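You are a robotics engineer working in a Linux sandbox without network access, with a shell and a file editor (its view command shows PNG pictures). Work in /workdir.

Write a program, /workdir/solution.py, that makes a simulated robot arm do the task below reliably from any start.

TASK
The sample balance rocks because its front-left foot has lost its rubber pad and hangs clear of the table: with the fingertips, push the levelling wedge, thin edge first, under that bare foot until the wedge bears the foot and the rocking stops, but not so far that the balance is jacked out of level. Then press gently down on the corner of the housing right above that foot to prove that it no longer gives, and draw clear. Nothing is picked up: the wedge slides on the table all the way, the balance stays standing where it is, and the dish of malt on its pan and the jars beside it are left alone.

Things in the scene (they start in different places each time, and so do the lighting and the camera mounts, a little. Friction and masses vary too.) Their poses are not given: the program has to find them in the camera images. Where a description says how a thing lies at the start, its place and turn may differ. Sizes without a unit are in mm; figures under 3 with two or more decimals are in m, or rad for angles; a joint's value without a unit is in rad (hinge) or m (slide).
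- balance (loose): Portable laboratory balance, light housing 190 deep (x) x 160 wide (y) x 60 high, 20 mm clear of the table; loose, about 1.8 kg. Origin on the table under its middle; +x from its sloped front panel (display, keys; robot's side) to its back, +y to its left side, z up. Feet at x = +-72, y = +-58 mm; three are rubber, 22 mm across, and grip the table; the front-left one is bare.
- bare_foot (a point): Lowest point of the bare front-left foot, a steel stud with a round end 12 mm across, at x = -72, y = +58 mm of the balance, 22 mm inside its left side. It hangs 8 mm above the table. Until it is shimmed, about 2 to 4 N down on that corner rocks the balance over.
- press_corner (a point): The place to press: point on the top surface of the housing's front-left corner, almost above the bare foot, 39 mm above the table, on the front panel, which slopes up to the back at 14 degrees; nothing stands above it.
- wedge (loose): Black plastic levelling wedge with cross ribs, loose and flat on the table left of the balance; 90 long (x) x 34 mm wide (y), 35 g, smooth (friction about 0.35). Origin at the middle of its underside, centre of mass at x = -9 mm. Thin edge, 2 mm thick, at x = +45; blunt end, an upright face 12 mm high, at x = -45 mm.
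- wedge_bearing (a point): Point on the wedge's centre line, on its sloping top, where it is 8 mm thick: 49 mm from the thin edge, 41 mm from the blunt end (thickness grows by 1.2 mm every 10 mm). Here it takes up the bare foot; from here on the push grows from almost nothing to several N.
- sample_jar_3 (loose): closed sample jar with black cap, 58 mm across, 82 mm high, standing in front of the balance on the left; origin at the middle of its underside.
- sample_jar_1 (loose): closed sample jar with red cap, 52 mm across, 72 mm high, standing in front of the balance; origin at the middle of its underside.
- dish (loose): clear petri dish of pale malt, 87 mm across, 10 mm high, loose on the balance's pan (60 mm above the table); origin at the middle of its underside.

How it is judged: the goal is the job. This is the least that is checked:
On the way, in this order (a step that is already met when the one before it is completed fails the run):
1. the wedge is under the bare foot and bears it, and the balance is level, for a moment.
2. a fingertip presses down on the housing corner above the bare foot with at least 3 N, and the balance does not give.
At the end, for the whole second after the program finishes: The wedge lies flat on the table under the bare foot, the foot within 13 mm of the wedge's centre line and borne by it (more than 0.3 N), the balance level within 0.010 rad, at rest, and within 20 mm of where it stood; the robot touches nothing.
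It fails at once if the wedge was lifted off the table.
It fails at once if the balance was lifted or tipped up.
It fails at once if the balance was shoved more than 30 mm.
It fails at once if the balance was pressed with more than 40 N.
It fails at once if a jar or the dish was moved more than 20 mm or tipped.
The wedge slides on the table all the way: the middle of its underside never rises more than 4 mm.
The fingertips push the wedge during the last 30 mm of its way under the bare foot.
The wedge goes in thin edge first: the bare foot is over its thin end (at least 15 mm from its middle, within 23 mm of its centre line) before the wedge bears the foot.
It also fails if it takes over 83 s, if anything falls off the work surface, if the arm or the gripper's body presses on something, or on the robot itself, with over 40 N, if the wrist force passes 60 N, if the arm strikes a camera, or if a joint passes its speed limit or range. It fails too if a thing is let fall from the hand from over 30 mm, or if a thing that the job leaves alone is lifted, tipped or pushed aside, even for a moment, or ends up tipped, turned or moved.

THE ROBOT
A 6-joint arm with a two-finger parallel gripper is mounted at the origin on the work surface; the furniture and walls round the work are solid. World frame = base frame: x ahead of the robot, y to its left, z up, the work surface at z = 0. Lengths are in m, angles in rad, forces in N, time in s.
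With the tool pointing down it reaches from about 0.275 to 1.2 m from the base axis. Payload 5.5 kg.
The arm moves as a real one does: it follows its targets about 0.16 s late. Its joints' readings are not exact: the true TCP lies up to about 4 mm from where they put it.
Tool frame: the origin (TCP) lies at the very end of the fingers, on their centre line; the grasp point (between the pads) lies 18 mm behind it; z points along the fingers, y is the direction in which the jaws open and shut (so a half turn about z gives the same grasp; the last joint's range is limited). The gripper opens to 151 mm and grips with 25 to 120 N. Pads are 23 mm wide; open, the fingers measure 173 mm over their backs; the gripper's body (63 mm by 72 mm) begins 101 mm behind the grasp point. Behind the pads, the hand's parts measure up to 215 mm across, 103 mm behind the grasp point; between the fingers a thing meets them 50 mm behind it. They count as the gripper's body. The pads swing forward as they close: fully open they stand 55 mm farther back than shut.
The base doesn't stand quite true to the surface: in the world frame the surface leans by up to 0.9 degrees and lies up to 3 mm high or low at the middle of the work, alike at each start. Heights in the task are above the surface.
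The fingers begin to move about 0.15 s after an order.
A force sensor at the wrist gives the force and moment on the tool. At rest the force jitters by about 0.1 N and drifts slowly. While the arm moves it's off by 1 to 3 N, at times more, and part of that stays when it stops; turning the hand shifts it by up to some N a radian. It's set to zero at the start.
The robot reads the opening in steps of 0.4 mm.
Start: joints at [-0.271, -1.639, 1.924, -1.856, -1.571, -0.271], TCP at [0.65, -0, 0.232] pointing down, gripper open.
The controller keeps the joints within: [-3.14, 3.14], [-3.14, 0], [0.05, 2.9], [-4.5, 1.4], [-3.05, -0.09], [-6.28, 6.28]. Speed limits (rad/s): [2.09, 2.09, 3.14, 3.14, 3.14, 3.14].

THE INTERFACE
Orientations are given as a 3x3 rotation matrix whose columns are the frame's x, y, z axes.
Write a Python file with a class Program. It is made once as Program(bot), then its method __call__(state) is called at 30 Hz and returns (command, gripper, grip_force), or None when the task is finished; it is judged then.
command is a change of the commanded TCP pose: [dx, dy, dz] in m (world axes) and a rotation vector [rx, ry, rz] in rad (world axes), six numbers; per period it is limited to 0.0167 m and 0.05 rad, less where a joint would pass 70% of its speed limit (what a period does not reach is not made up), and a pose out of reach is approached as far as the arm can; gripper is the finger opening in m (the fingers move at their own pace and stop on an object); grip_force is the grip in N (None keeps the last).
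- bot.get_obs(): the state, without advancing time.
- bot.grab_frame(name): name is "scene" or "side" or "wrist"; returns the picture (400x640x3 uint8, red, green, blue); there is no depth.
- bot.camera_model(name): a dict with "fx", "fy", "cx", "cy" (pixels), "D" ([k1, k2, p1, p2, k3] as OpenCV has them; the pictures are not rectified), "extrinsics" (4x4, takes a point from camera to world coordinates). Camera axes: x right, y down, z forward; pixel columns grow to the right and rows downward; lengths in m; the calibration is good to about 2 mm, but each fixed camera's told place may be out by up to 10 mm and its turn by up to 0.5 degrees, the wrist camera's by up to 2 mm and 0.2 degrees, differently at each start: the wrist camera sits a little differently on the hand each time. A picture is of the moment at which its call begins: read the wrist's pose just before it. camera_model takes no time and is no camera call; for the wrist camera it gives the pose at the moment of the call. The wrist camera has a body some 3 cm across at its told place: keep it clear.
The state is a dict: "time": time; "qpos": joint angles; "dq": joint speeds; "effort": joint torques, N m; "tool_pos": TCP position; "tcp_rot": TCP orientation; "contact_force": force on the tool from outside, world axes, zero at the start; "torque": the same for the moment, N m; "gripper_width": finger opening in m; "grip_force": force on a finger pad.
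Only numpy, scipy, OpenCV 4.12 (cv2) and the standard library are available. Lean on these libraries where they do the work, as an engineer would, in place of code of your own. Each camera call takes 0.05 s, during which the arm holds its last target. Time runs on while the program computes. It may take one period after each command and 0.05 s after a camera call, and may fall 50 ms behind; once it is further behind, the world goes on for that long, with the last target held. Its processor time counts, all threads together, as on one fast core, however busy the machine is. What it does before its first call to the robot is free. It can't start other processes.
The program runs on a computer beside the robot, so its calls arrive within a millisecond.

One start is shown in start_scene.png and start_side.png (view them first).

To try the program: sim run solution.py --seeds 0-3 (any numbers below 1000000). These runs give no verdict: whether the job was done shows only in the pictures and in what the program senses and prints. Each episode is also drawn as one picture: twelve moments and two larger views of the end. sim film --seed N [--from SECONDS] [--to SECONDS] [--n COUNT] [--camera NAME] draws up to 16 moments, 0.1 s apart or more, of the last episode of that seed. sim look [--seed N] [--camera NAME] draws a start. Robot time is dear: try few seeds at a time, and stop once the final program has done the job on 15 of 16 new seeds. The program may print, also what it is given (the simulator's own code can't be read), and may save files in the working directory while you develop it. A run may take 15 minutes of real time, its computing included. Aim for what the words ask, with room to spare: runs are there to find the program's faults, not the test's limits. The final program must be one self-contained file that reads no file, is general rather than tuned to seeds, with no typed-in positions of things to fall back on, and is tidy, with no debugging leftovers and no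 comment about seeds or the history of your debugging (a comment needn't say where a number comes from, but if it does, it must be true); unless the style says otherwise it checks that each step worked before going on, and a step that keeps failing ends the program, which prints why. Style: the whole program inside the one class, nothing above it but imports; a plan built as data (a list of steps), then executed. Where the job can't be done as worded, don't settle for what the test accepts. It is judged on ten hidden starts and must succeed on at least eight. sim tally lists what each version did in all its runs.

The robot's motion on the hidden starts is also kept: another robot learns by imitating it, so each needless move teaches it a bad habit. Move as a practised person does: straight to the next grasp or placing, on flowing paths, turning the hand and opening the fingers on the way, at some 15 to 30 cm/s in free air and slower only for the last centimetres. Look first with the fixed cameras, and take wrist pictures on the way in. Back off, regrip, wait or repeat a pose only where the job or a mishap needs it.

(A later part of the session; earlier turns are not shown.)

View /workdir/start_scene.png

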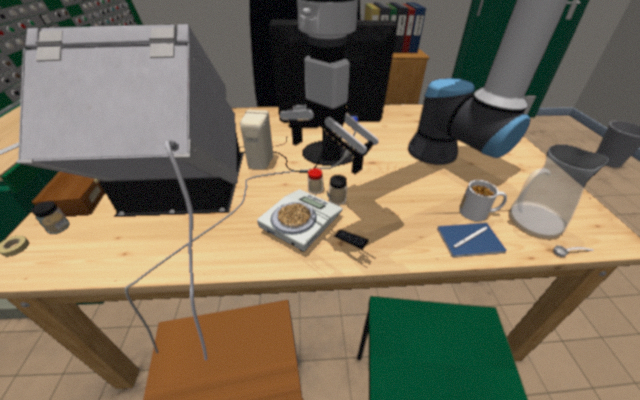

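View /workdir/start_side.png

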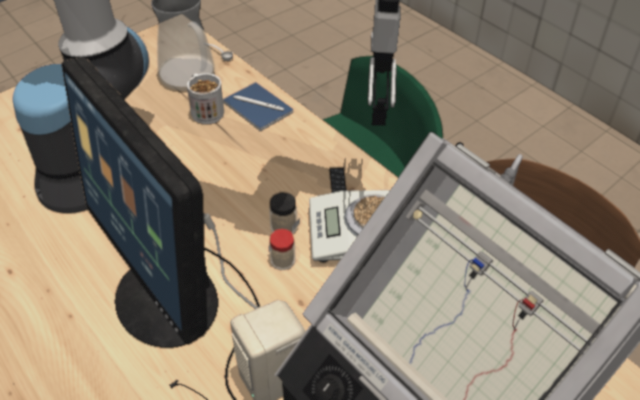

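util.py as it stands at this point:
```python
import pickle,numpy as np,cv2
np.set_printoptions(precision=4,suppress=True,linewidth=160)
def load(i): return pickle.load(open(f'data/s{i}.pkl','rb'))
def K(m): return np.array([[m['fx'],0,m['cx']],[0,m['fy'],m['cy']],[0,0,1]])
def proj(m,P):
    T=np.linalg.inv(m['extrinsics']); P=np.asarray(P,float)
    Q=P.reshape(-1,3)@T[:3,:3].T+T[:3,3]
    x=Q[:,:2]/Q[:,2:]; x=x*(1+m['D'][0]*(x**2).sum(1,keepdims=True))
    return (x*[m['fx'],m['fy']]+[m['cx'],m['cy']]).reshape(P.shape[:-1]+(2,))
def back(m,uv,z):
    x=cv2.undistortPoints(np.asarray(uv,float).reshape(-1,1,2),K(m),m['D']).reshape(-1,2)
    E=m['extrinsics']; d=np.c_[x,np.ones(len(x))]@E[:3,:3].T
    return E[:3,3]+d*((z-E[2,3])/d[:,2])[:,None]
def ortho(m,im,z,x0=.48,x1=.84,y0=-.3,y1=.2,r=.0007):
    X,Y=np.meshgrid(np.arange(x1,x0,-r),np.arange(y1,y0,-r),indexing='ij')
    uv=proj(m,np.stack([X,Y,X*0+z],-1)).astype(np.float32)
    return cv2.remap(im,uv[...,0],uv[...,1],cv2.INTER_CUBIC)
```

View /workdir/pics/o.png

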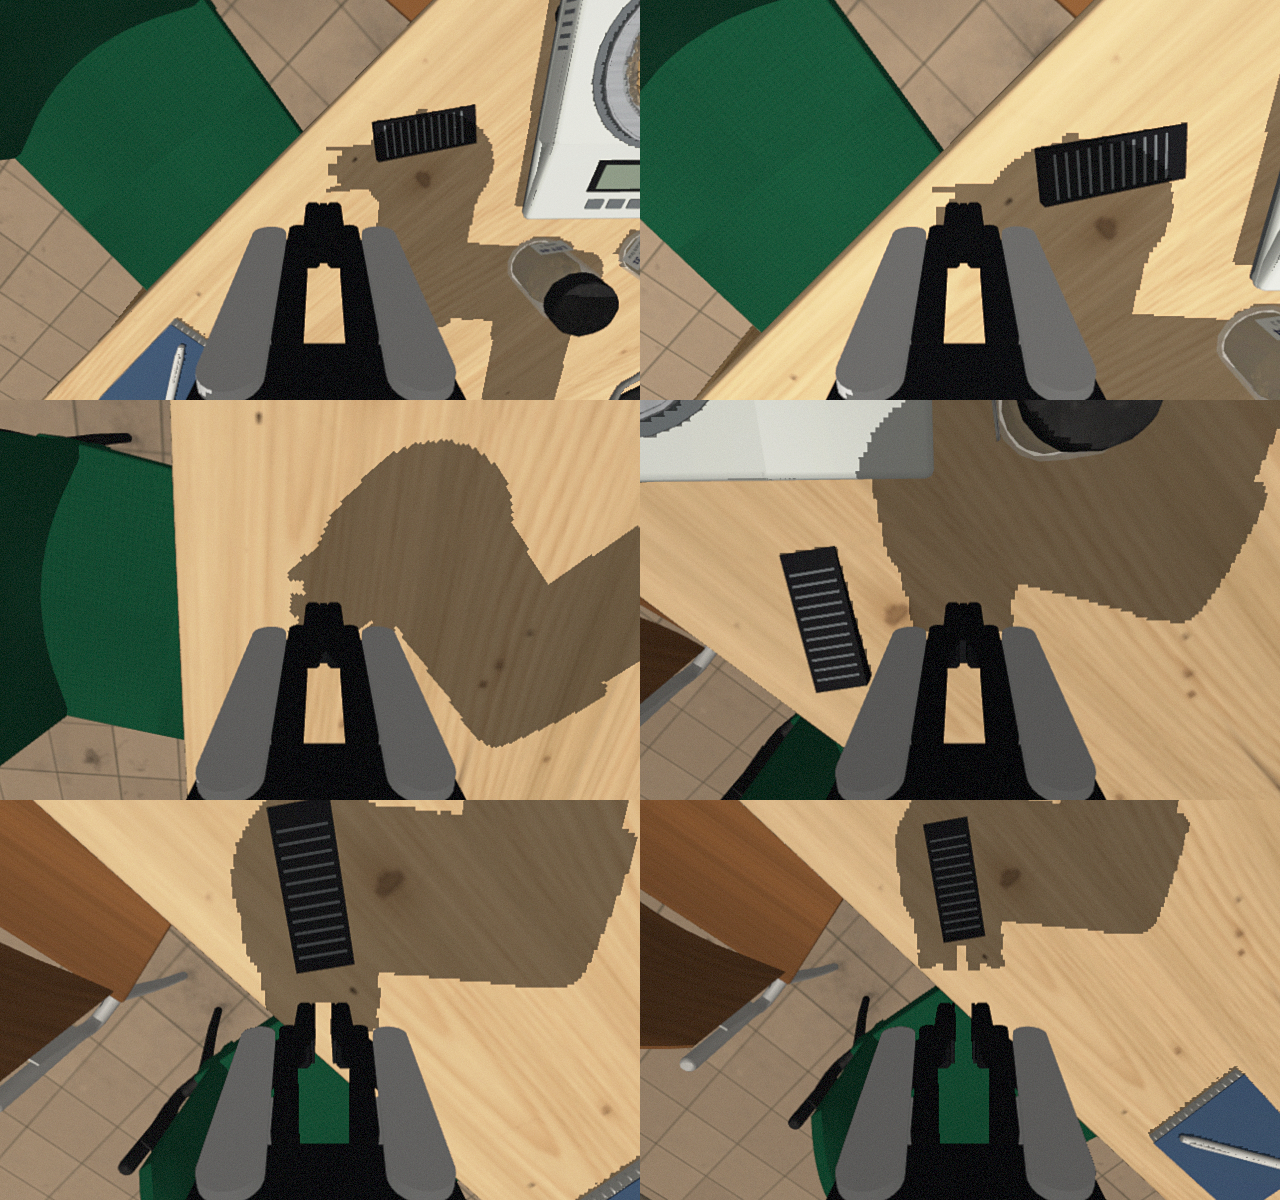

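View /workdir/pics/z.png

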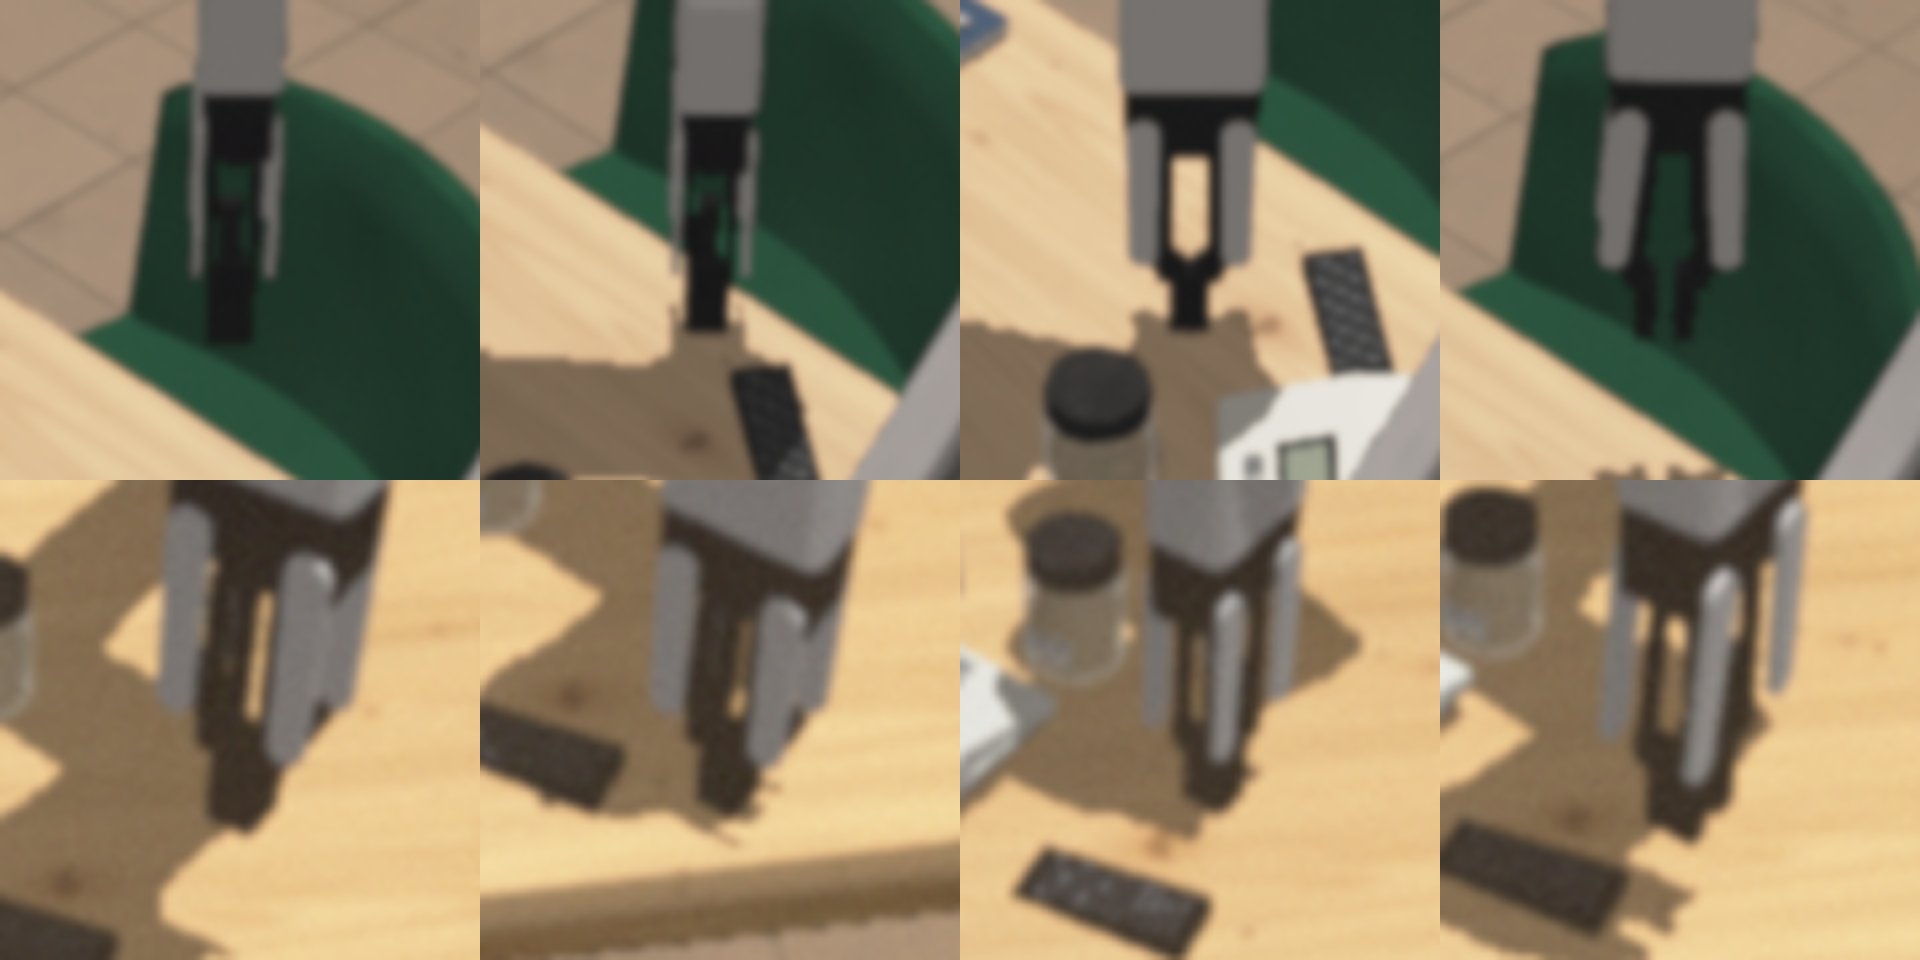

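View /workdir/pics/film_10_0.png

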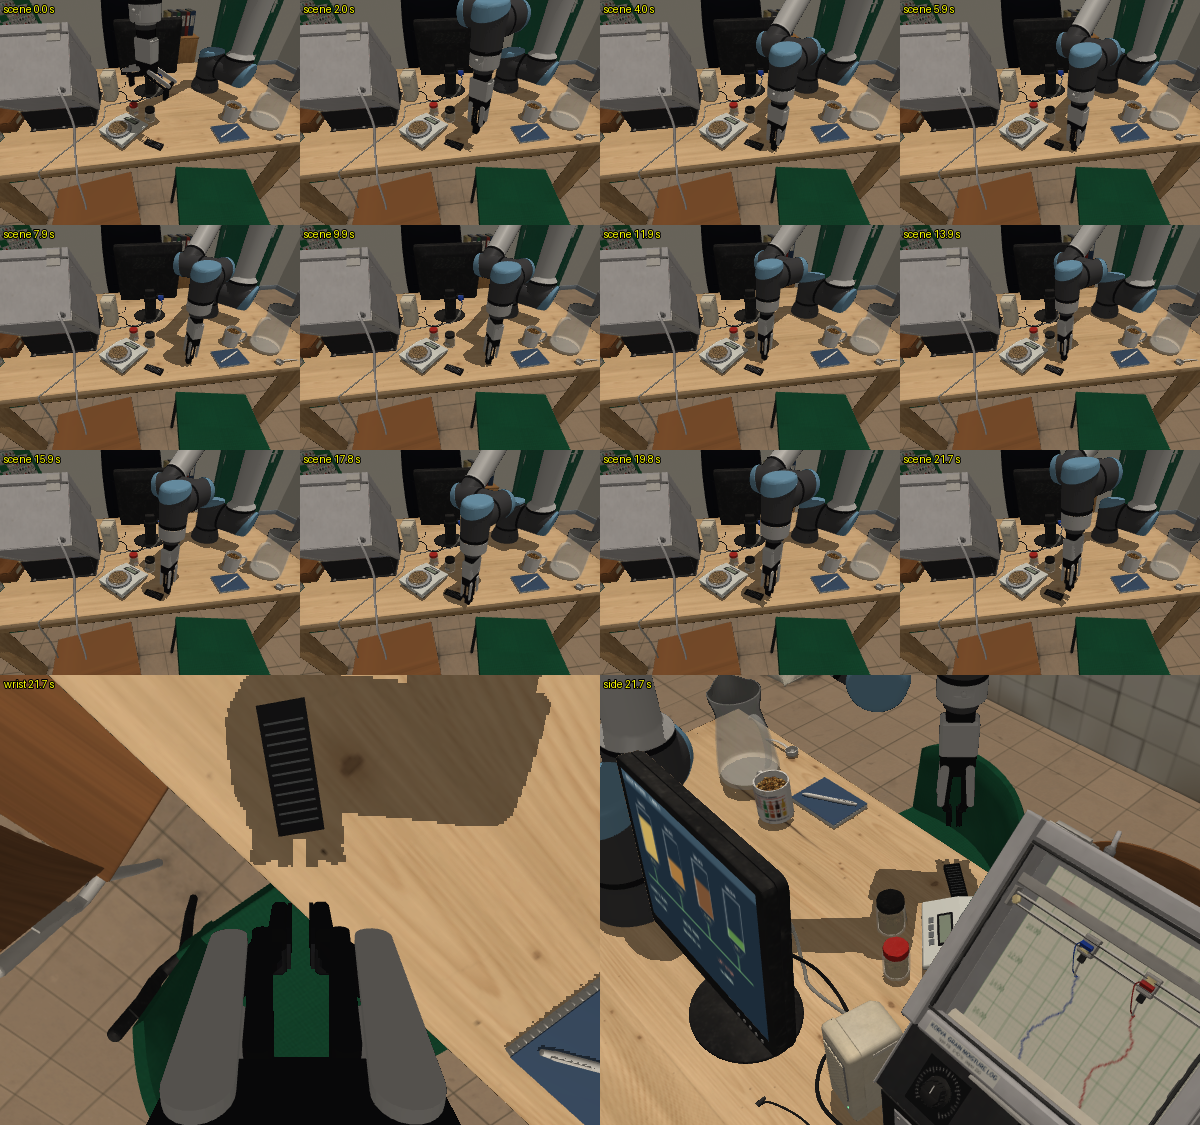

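```bash
cd /workdir; cat > vis.py <<'E'
import cv2
import numpy as np
from scipy.optimize import least_squares
from scipy.spatial.transform import Rotation


class Program:
    WEDGE_HALF = np.array([0.045, 0.017])
    WEDGE_HULL = np.array([(x, y, z) for y in (-0.017, 0.017)
                           for x, z in ((-0.045, 0), (-0.045, 0.012), (-0.037, 0.012), (0.045, 0.002), (0.045, 0))])
    PANEL = (-0.074, 0.039, np.tan(np.radians(14)))
    HOUSING_HULL = np.array([(x, y, z) for y in (-0.08, 0.08)
                             for x, z in ((-0.095, 0.02), (-0.095, 0.033), (-0.03, 0.049), (0.095, 0.049), (0.095, 0.02))])
    MARKS = [(-0.056, 0.0, 0.0138, 0.040)] + [(-0.0805, y, 0.0045, 0.0066) for y in (-0.027, -0.009, 0.009, 0.027)]
    DISH = (0.030, 0.0, 0.066, 0.043)
    HAND_OPEN = [(0, 280), (70, 272), (140, 232), (180, 232), (184, 285), (300, 312), (350, 312), (465, 285),
                 (467, 232), (505, 232), (585, 272), (640, 280), (640, 400), (0, 400)]
    HAND_SHUT = [(180, 400), (186, 372), (248, 218), (296, 218), (299, 197), (349, 197), (352, 218), (402, 218),
                 (466, 372), (474, 400)]

    @staticmethod
    def _turn(yaw):
        c, s = np.cos(yaw), np.sin(yaw)
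        return np.array([[c, -s, 0], [s, c, 0], [0, 0, 1]])

    def _place(self, pose, points):
        return np.asarray(points) @ self._turn(pose[3]).T + pose[:3]

    def _local(self, pose, points):
        return (np.asarray(points) - pose[:3]) @ self._turn(pose[3])

    def _view(self, model, image, hand):
        to_camera = np.linalg.inv(model["extrinsics"])
        clear = np.full(image.shape[:2], 255, np.uint8)
        if hand:
            cv2.fillPoly(clear, [np.array(hand)], 0)
        red, green, blue = cv2.split(image.astype(np.float32))
        return {
            "K": np.array([[model["fx"], 0, model["cx"]], [0, model["fy"], model["cy"]], [0, 0, 1]]),
            "D": np.asarray(model["D"], float), "R": to_camera[:3, :3], "t": to_camera[:3, 3],
            "eye": np.asarray(model["extrinsics"])[:3, 3], "clear": clear, "green": green,
            "red": cv2.morphologyEx(cv2.GaussianBlur(red, (3, 3), 0.6), cv2.MORPH_OPEN, np.ones((5, 5), np.uint8)),
            "wood": 250 * cv2.GaussianBlur((red - blue) / (red + blue + 20), (3, 3), 0.7),
        }

    @staticmethod
    def _project(view, points):
        local = np.asarray(points) @ view["R"].T + view["t"]
        return cv2.projectPoints(local, np.zeros(3), np.zeros(3), view["K"], view["D"])[0][:, 0]

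    def _search(self, view, thing, centre, reach, yaws):
        """Template search in a top view; returns the best pose and its correlation."""
        balance = thing == "balance"
        step, half, height = (0.004, 34, 0.045) if balance else (0.002, 30, 0.006)
        span = half + int(reach / step)
        corner = np.r_[centre[:2] - span * step, centre[2] + height]
        to_camera = np.c_[view["R"][:, :2] * step, view["R"] @ corner + view["t"]]
        maps = cv2.initUndistortRectifyMap(view["K"], view["D"], np.linalg.inv(to_camera), np.eye(3),
                                           (2 * span + 1,) * 2, cv2.CV_32FC1)
        source = np.clip(view["wood"], 15, 60) if balance else np.log(view["red"] + 30)
        top = cv2.remap(cv2.blur(source, (3, 3)), *maps, cv2.INTER_LINEAR)
        seen = cv2.remap(view["clear"], *maps, cv2.INTER_NEAREST) > 0
        if not seen.any():
            return None, 0.0
        top[~seen] = top[seen].mean() if balance else np.median(top[seen])

        def outline(points, yaw):
            rays = self._place(np.r_[centre, yaw], points) - view["eye"]
            flat = view["eye"] + rays * (corner[2] - view["eye"][2]) / rays[:, 2:]
            return cv2.convexHull(np.int32(16 * ((flat[:, :2] - centre[:2]) / step + half)))

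        ring = np.linspace(0, 2 * np.pi, 20)
        dish = self.DISH[:3] + self.DISH[3] * np.c_[np.cos(ring), np.sin(ring), 0 * ring]
        best = None, 0.0
        for yaw in yaws:
            template = np.full((2 * half + 1,) * 2, 255, np.uint8)
            cv2.fillConvexPoly(template, outline(self.HOUSING_HULL if balance else self.WEDGE_HULL, yaw), 0, shift=4)
            mask = 255 - cv2.erode(template, cv2.getStructuringElement(cv2.MORPH_ELLIPSE, (11, 11)))
            if balance:
                cv2.fillConvexPoly(template, outline(dish, yaw), 255, shift=4)
            scores = cv2.matchTemplate(top, np.float32(template), cv2.TM_CCOEFF_NORMED, mask=mask)
            _, score, _, at = cv2.minMaxLoc(np.nan_to_num(scores, posinf=0, neginf=0))
            if score > best[1]:
                best = np.r_[corner[:2] + (np.array(at) + half) * step, centre[2], yaw], score
        return best

    def _edges(self, view, thing, pose):
        """Closed outlines of a thing, each with the channel that is lower inside it than outside."""
        hull = self.HOUSING_HULL if thing == "balance" else self.WEDGE_HULL
        loops = [(hull, "wood" if thing == "balance" else "red")]
        if thing == "balance":
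            x0, z0, slope = self.PANEL
            loops += [(np.array([(x + dx, y + dy, z0 + slope * (x + dx - x0)) for dx in (-a, a) for dy in (-b, b)]), "green")
                      for x, y, a, b in self.MARKS]
        points, along, channels = [], [], []
        for corners, channel in loops:
            pixels = np.float32(self._project(view, self._place(pose, corners)))
            corners = corners[cv2.convexHull(pixels, returnPoints=False)[:, 0]]
            for a, b in zip(corners, np.roll(corners, -1, 0)):
                length = np.linalg.norm(b - a)
                count = int(length / (0.006 if channel == "wood" else 0.003))
                shares = np.linspace(0, 1, count + 2)[1:-1, None]
                points.append(a + (b - a) * shares)
                along.append(np.tile((b - a) / length, (count, 1)))
                channels += [channel] * count
        return np.vstack(points), np.vstack(along), np.array(channels)

    def _fit(self, view, thing, guess, spread, reaches):
        """Fits a thing's edges to the picture; returns its pose and the share of its edge points that fit."""
        pose, share = np.array(guess, float), 0.0
        for reach in reaches:
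            points, along, channels = self._edges(view, thing, pose)
            pixels = self._project(view, self._place(pose, points))
            tangent = self._project(view, self._place(pose, points + 0.001 * along)) - pixels
            normal = tangent[:, ::-1] * (1, -1) / np.linalg.norm(tangent, axis=1, keepdims=True)
            grid = np.float32(pixels[:, None] + np.arange(-reach - 2, reach + 2.1, 0.5)[:, None] * normal[:, None])
            profile = np.zeros(grid.shape[:2], np.float32)
            for channel in set(channels):
                profile[channels == channel] = cv2.remap(view[channel], grid[channels == channel], None, cv2.INTER_LINEAR)
            rise = profile[:, 4:] - profile[:, :-4]
            peak = rise[:, 2:-2].argmax(1) + 2
            before, top, after = (rise[np.arange(len(peak)), peak + k] for k in (-1, 0, 1))
            vertex = np.clip((before - after) / np.minimum(2 * (before - 2 * top + after), -1e-6), -1, 1)
            offset = (peak - 2 + vertex) / 2 - reach
            seen = cv2.remap(view["clear"], grid, None, cv2.INTER_NEAREST).all(1)
            found = seen & (top > 8)
            if found.sum() < 12:
                return pose, 0.0
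            slopes = np.stack([((self._project(view, self._place(pose + 1e-4 * axis, points)) - pixels) * normal).sum(1)
                               for axis in np.eye(4)], 1) / 1e-4
            system = np.vstack([slopes[found], np.diag(1 / np.array(spread))])
            target = np.r_[offset[found], (guess - pose) / spread]
            fit = least_squares(lambda x: system @ x - target, np.linalg.lstsq(system, target)[0], lambda x: system.copy(),
                                loss="cauchy", f_scale=reach / 4, x_scale="jac", ftol=1e-3)
            pose += fit.x
            share = np.sum(np.abs(fit.fun[:-4]) < 1) / len(points)
            self.dbg = points[found], channels[found], fit.fun[:-4], pixels[found] + normal[found]*offset[found,None], normal[found]
        return pose, share
E
cat > t1.py <<'E'
from util import *
from vis import Program
import time
cv2.setNumThreads(1)
P=Program()
m=load(0)['wrist'][0]
ims=[load(i)['wrist'][1] for i in range(8)]+[cv2.imread(f'data/look/l{i}.png')[...,::-1].copy() for i in range(48)]
out=[];res=[]
for i,im in enumerate(ims):
    t=time.process_time()
    v=P._view(m,im,P.HAND_OPEN); t0=time.process_time()
    b,s=P._search(v,'balance',np.array([.65,-.08,0]),.15,np.radians(np.arange(-40,41,5))); t1=time.process_time()
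    b2,sh=P._fit(v,'balance',b,np.array([.02,.02,.01,.2]),(8,4,2)); t2=time.process_time()
    w,s2=P._search(v,'wedge',P._place(b2,[-.05,.17,0]),.07,b2[3]-np.pi/2+np.radians(np.arange(-45,46,6)))
    t3=time.process_time()
    w2,sh2=P._fit(v,'wedge',w,np.array([.02,.02,.001,.2]),(5,2));t4=time.process_time()
    l=P._local(b2,w2[:3]); f=P._local(w2,P._place(b2,[-.072,.058,0]))
    print(i,b2,'%.2f %.2f'%(s,sh),w2,'%.2f %.2f'%(s2,sh2),'rel',((l[:2]-[-.072,.058])*1e3).round(),round(np.degrees(w2[3]-b2[3])+90),'e',round(f[1]*1e3),(np.diff([t,t0,t1,t2,t3,t4])*1e3).round())
    res.append((b2,w2))
    o=im.copy()
    for th,p in (('balance',b2),('wedge',w2)):
        for u in P._project(v,P._place(p,P._edges(v,th,p)[0])): cv2.circle(o,tuple(u.round().astype(int)),1,(255,0,255),-1)
    out.append(cv2.resize(o[:340,120:640],None,fx=.5,fy=.5,interpolation=cv2.INTER_AREA))
pickle.dump((ims,res),open('data/res.pkl','wb'))
cv2.imwrite('pics/o.png',np.vstack([np.hstack(out[k:k+7]) for k in range(0,56,7)])[...,::-1])
E
python3 t1.py
```

```text
0 [ 0.6789 -0.1385  0.0003  0.0023] 0.89 0.79 [ 0.6534  0.0295  0.0027 -1.403 ] 0.92 0.94 rel [ 47. 110.] 9 e -64 [ 8. 73. 11. 58.  5.]
1 [ 0.6271 -0.0002  0.003   0.3317] 0.89 0.77 [ 0.5316  0.1307  0.0029 -1.3011] 0.91 0.95 rel [24. 97.] -4 e -18 [ 5. 71. 12. 61.  4.]
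2 [ 0.6488 -0.1968 -0.0016  0.0262] 0.85 0.74 [ 0.6106 -0.0327  0.0027 -1.8533] 0.91 1.00 rel [ 38. 107.] -18 e -4 [ 3. 69. 10. 66.  5.]
3 [ 0.625  -0.184  -0.0008  0.1985] 0.88 0.59 [ 0.5388 -0.0412  0.003  -1.6023] 0.92 0.99 rel [16. 99.] -13 e 7 [ 3. 81. 10. 65.  4.]
4 [ 0.6557 -0.1549 -0.0025  0.0258] 0.85 0.82 [ 0.6179 -0.0006  0.0016 -1.7678] 0.91 1.00 rel [38. 97.] -13 e -16 [ 3. 70. 10. 66.  5.]
5 [ 0.6385 -0.0578  0.0016  0.0959] 0.89 0.76 [ 0.5642  0.0892  0.0014 -1.7883] 0.91 1.00 rel [12. 95.] -18 e 18 [ 2. 82. 12. 70.  4.]
6 [ 0.5766 -0.0728  0.0002  0.1261] 0.87 0.77 [ 0.5396  0.0853  0.0004 -1.5562] 0.91 1.00 rel [ 55. 103.] -6 e -43 [ 2. 79. 10. 59.  3.]
7 [ 0.6416 -0.1308  0.0014  0.0786] 0.91 0.72 [ 0.58    0.0314  0.0014 -1.2642] 0.89 1.00 rel [ 23. 109.] 13 e -47 [ 2. 72. 11. 66.  4.]
8 [ 0.5294 -0.0658 -0.0025  0.0188] 0.90 0.50 [ 0.5138  0.0928  0.0035 -1.2704] 0.94 1.00 rel [ 59. 101.] 16 e -85 [ 3. 74. 12. 67.  5.]
9 [ 0.6203 -0.0609  0.0015  0.2986] 0.89 0.80 [ 0.5567  0.0723  0.0034 -1.1585] 0.93 1.00 rel [50. 88.] 7 e -60 [ 2. 72. 12. 73.  6.]
10 [ 0.6156 -0.1502 -0.0017  0.1   ] 0.87 0.72 [ 0.5696  0.0026 -0.0017 -1.422 ] 0.90 0.92 rel [41. 99.] 3 e -46 [ 4. 68. 10. 60.  5.]
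11 [ 0.6732 -0.0554  0.0037  0.2076] 0.91 0.73 [ 0.5913  0.0979  0.0033 -1.4574] 0.88 1.00 rel [ 24. 109.] -5 e -13 [ 2. 77. 11. 68.  5.]
12 [ 0.698  -0.15    0.001   0.0403] 0.88 0.80 [ 0.6467  0.012   0.003  -1.585 ] 0.87 1.00 rel [ 27. 106.] -3 e -21 [ 2. 74. 10. 64.  5.]
13 [ 0.5697 -0.0634 -0.0015  0.1754] 0.90 0.81 [ 0.5007  0.0774 -0.0012 -1.3599] 0.93 0.99 rel [29. 93.] 2 e -32 [ 2. 70. 11. 65.  5.]
14 [ 0.5977 -0.0946 -0.0007  0.1564] 0.90 0.75 [ 0.5592  0.049   0.0052 -1.6259] 0.82 1.00 rel [56. 90.] -12 e -36 [ 2. 79. 11. 63.  5.]
15 [ 0.5733 -0.061  -0.003   0.2577] 0.90 0.82 [ 0.4996  0.0714 -0.0008 -0.9708] 0.93 1.00 rel [35. 89.] 20 e -62 [ 2. 76. 11. 63.  4.]
16 [ 0.5521 -0.0468 -0.0031  0.1194] 0.90 0.80 [ 0.4882  0.0924  0.0023 -1.1726] 0.95 1.00 rel [25. 88.] 16 e -48 [ 3. 72. 11. 68.  5.]
17 [ 0.6722 -0.0656  0.0028  0.111 ] 0.88 0.77 [ 0.6211  0.0781  0.0027 -1.4555] 0.91 1.00 rel [37. 90.] 0 e -38 [ 2. 76. 11. 69.  4.]
18 [ 0.6489 -0.0757  0.0043  0.1731] 0.95 0.69 [ 0.57    0.0784  0.0041 -1.2569] 0.93 1.00 rel [ 21. 107.] 8 e -36 [ 3. 81. 10. 68.  4.]
19 [ 0.608  -0.183  -0.001   0.2276] 0.85 0.53 [ 0.5505 -0.0444  0.0021 -1.0114] 0.92 1.00 rel [47. 90.] 19 e -74 [ 3. 71. 11. 64.  4.]
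20 [ 0.5389 -0.065  -0.0026  0.0182] 0.90 0.64 [ 0.4825  0.0913  0.0014 -1.7293] 0.94 1.00 rel [18. 99.] -10 e -1 [ 2. 70. 11. 64.  5.]
21 [ 0.5468 -0.0441 -0.0022  0.0275] 0.94 0.75 [ 0.5039  0.1165 -0.0019 -1.2026] 0.94 1.00 rel [ 34. 104.] 20 e -66 [ 3. 81. 11. 67.  4.]
22 [ 0.6445 -0.204  -0.0044  0.2444] 0.79 0.79 [ 0.5729 -0.0539 -0.0018 -1.314 ] 0.90 1.00 rel [ 39. 105.] 1 e -40 [ 2. 70. 10. 69.  5.]
23 [ 0.5272 -0.0496 -0.006   0.2867] 0.83 0.48 [ 0.4264  0.0752 -0.006  -1.342 ] 0.61 0.51 rel [11. 90.] -3 e -5 [ 2. 74. 10. 66.  5.]
24 [ 0.5383 -0.0442 -0.0024  0.3236] 0.90 0.64 [ 0.4504  0.0952 -0.0024 -1.2052] 0.77 0.71 rel [ 33. 102.] 2 e -37 [ 3. 67. 11. 70.  5.]
25 [ 0.5975 -0.1103 -0.0002  0.0721] 0.91 0.79 [ 0.5502  0.0322 -0.0001 -1.1994] 0.92 1.00 rel [35. 88.] 17 e -59 [ 2. 71. 10. 64.  5.]
26 [ 0.705  -0.122   0.0006  0.1224] 0.87 0.61 [ 0.6466  0.024  -0.0013 -1.5177] 0.91 1.00 rel [32. 94.] -4 e -25 [ 3. 78. 10. 63.  5.]
27 [ 0.5887 -0.1086  0.0016  0.0456] 0.88 0.78 [ 0.5553  0.0354  0.0017 -1.8593] 0.90 1.00 rel [45. 87.] -19 e -14 [ 2. 84. 11. 65.  4.]
28 [ 0.6786 -0.1596 -0.0007  0.2221] 0.85 0.79 [ 0.6079 -0.0122 -0.0006 -1.4323] 0.89 1.00 rel [ 36. 101.] -5 e -27 [ 3. 77. 11. 71.  4.]
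29 [ 0.6776 -0.136   0.0014  0.201 ] 0.90 0.75 [ 0.611   0.0181  0.0037 -1.4506] 0.93 0.98 rel [ 37. 106.] -5 e -29 [ 3. 69. 10. 74.  5.]
30 [ 0.6121 -0.0838  0.0007  0.0692] 0.92 0.73 [ 0.5771  0.0707  0.0008 -1.795 ] 0.91 1.00 rel [48. 99.] -17 e -17 [ 5. 74. 11. 71.  4.]
31 [ 0.6411 -0.1719 -0.0001  0.0604] 0.85 0.75 [ 0.5779 -0.0094  0.0046 -1.6608] 0.94 1.00 rel [ 19. 108.] -9 e -2 [ 2. 81.  9. 56.  4.]
32 [ 0.5652 -0.0836 -0.0032  0.2684] 0.91 0.73 [ 0.4916  0.0711 -0.0029 -1.2439] 0.89 1.00 rel [ 42. 111.] 3 e -49 [ 3. 64. 12. 71.  4.]
33 [ 0.5348 -0.0857 -0.003   0.0631] 0.84 0.52 [ 0.4705  0.0754  0.001  -1.2472] 0.95 0.94 rel [ 18. 107.] 15 e -45 [ 2. 80.  9. 62.  4.]
34 [ 0.6703 -0.1864 -0.0005  0.3382] 0.89 0.86 [ 0.5684 -0.0657 -0.0004 -0.9198] 0.91 1.00 rel [16. 90.] 18 e -43 [ 4. 70. 10. 60.  4.]
35 [ 0.6564 -0.1017  0.001   0.3146] 0.90 0.73 [ 0.5616  0.0343  0.0007 -1.0328] 0.89 1.00 rel [ 24. 101.] 13 e -46 [ 2. 71. 10. 63.  4.]
36 [ 0.6511 -0.0393  0.0022  0.1365] 0.86 0.85 [ 0.5725  0.1099  0.0032 -1.1987] 0.94 0.95 rel [ 14. 100.] 13 e -38 [ 2. 71. 10. 65.  5.]
37 [ 0.6129 -0.0875 -0.001   0.3057] 0.90 0.77 [ 0.5399  0.0614  0.0036 -1.353 ] 0.86 0.98 rel [ 47. 106.] -5 e -38 [ 2. 77. 12. 72.  5.]
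38 [ 0.6546 -0.109   0.0021  0.1418] 0.90 0.70 [ 0.6047  0.0409  0.0022 -1.4208] 0.92 1.00 rel [44. 97.] 0 e -45 [ 3. 78. 11. 66.  4.]
39 [ 0.6742 -0.0758  0.0018  0.0508] 0.88 0.70 [ 0.6075  0.0896  0.0021 -1.4618] 0.94 1.00 rel [ 14. 110.] 3 e -20 [ 2. 71. 11. 69.  4.]
40 [ 0.5404 -0.058  -0.002   0.2993] 0.92 0.65 [ 0.4731  0.088   0.0038 -0.9463] 0.91 0.85 rel [ 51. 101.] 19 e -80 [ 2. 82. 12. 65.  5.]
41 [ 0.6756 -0.1578  0.0006  0.1946] 0.89 0.81 [ 0.6116 -0.0164  0.0007 -1.1084] 0.92 1.00 rel [37. 93.] 15 e -60 [ 3. 68. 10. 76.  4.]
42 [ 0.6337 -0.0485  0.0008  0.2673] 0.94 0.78 [ 0.5457  0.0962  0.0045 -1.189 ] 0.93 0.99 rel [ 25. 105.] 7 e -37 [ 2. 72. 10. 65.  5.]
43 [ 0.657  -0.0895  0.0006  0.344 ] 0.88 0.73 [ 0.5584  0.0327  0.0004 -1.2222] 0.91 1.00 rel [20. 90.] 0 e -21 [ 2. 79. 11. 64.  4.]
44 [ 0.6633 -0.1171 -0.      0.0845] 0.87 0.71 [ 0.6228  0.0317  0.0005 -1.3141] 0.90 1.00 rel [44. 94.] 10 e -60 [ 2. 71. 10. 60.  4.]
45 [ 0.6441 -0.1523 -0.0007  0.2127] 0.90 0.85 [ 0.5711 -0.0075 -0.0006 -1.4625] 0.91 1.00 rel [31. 99.] -6 e -21 [ 2. 67. 12. 63.  4.]
46 [ 0.6474 -0.0525  0.0024  0.3263] 0.94 0.79 [ 0.5749  0.0909  0.0022 -1.478 ] 0.86 1.00 rel [ 49. 101.] -13 e -25 [ 2. 69. 10. 68.  4.]
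47 [ 0.571  -0.0369 -0.0001  0.0222] 0.90 0.80 [ 0.5511  0.1091  0.0021 -1.7346] 0.92 0.94 rel [55. 88.] -11 e -38 [ 2. 76. 10. 67.  5.]
48 [ 0.6851 -0.1106  0.002   0.0755] 0.93 0.77 [ 0.6388  0.0448  0.002  -1.6889] 0.91 1.00 rel [ 37. 100.] -11 e -17 [ 3. 69.  9. 61.  4.]
49 [ 0.6121 -0.072   0.0041  0.0599] 0.93 0.71 [ 0.5656  0.0843  0.0042 -1.6545] 0.92 1.00 rel [ 35. 101.] -8 e -20 [ 2. 73. 10. 67.  4.]
50 [ 0.6005 -0.07    0.0004  0.2857] 0.92 0.79 [ 0.5271  0.0821  0.005  -1.2592] 0.94 1.00 rel [ 44. 109.] 1 e -47 [ 2. 64.  9. 60.  5.]
51 [ 0.6835 -0.1612 -0.0015  0.2276] 0.89 0.80 [ 0.6167 -0.0047 -0.0012 -1.6155] 0.88 0.99 rel [ 42. 109.] -16 e -11 [ 2. 75. 10. 69.  4.]
52 [ 0.6931 -0.1784 -0.0038  0.0276] 0.82 0.74 [ 0.6414 -0.0317  0.001  -1.3127] 0.91 1.00 rel [24. 90.] 13 e -44 [ 2. 78. 11. 72.  4.]
53 [ 0.5407 -0.093  -0.0028  0.0837] 0.87 0.55 [ 0.5099  0.0672  0.0016 -1.3064] 0.92 1.00 rel [ 55. 104.] 10 e -73 [ 3. 67. 11. 73.  5.]
54 [ 0.5384 -0.068   0.0032  0.1146] 0.89 0.64 [ 0.4978  0.0771 -0.0009 -1.2972] 0.89 0.96 rel [48. 91.] 9 e -62 [ 2. 81. 12. 68.  5.]
55 [ 0.5601 -0.0428 -0.0029  0.1882] 0.87 0.75 [ 0.5056  0.1023 -0.0025 -1.2397] 0.91 1.00 rel [46. 95.] 8 e -59 [ 2. 72. 10. 63.  4.]
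```

View /workdir/pics/o.png

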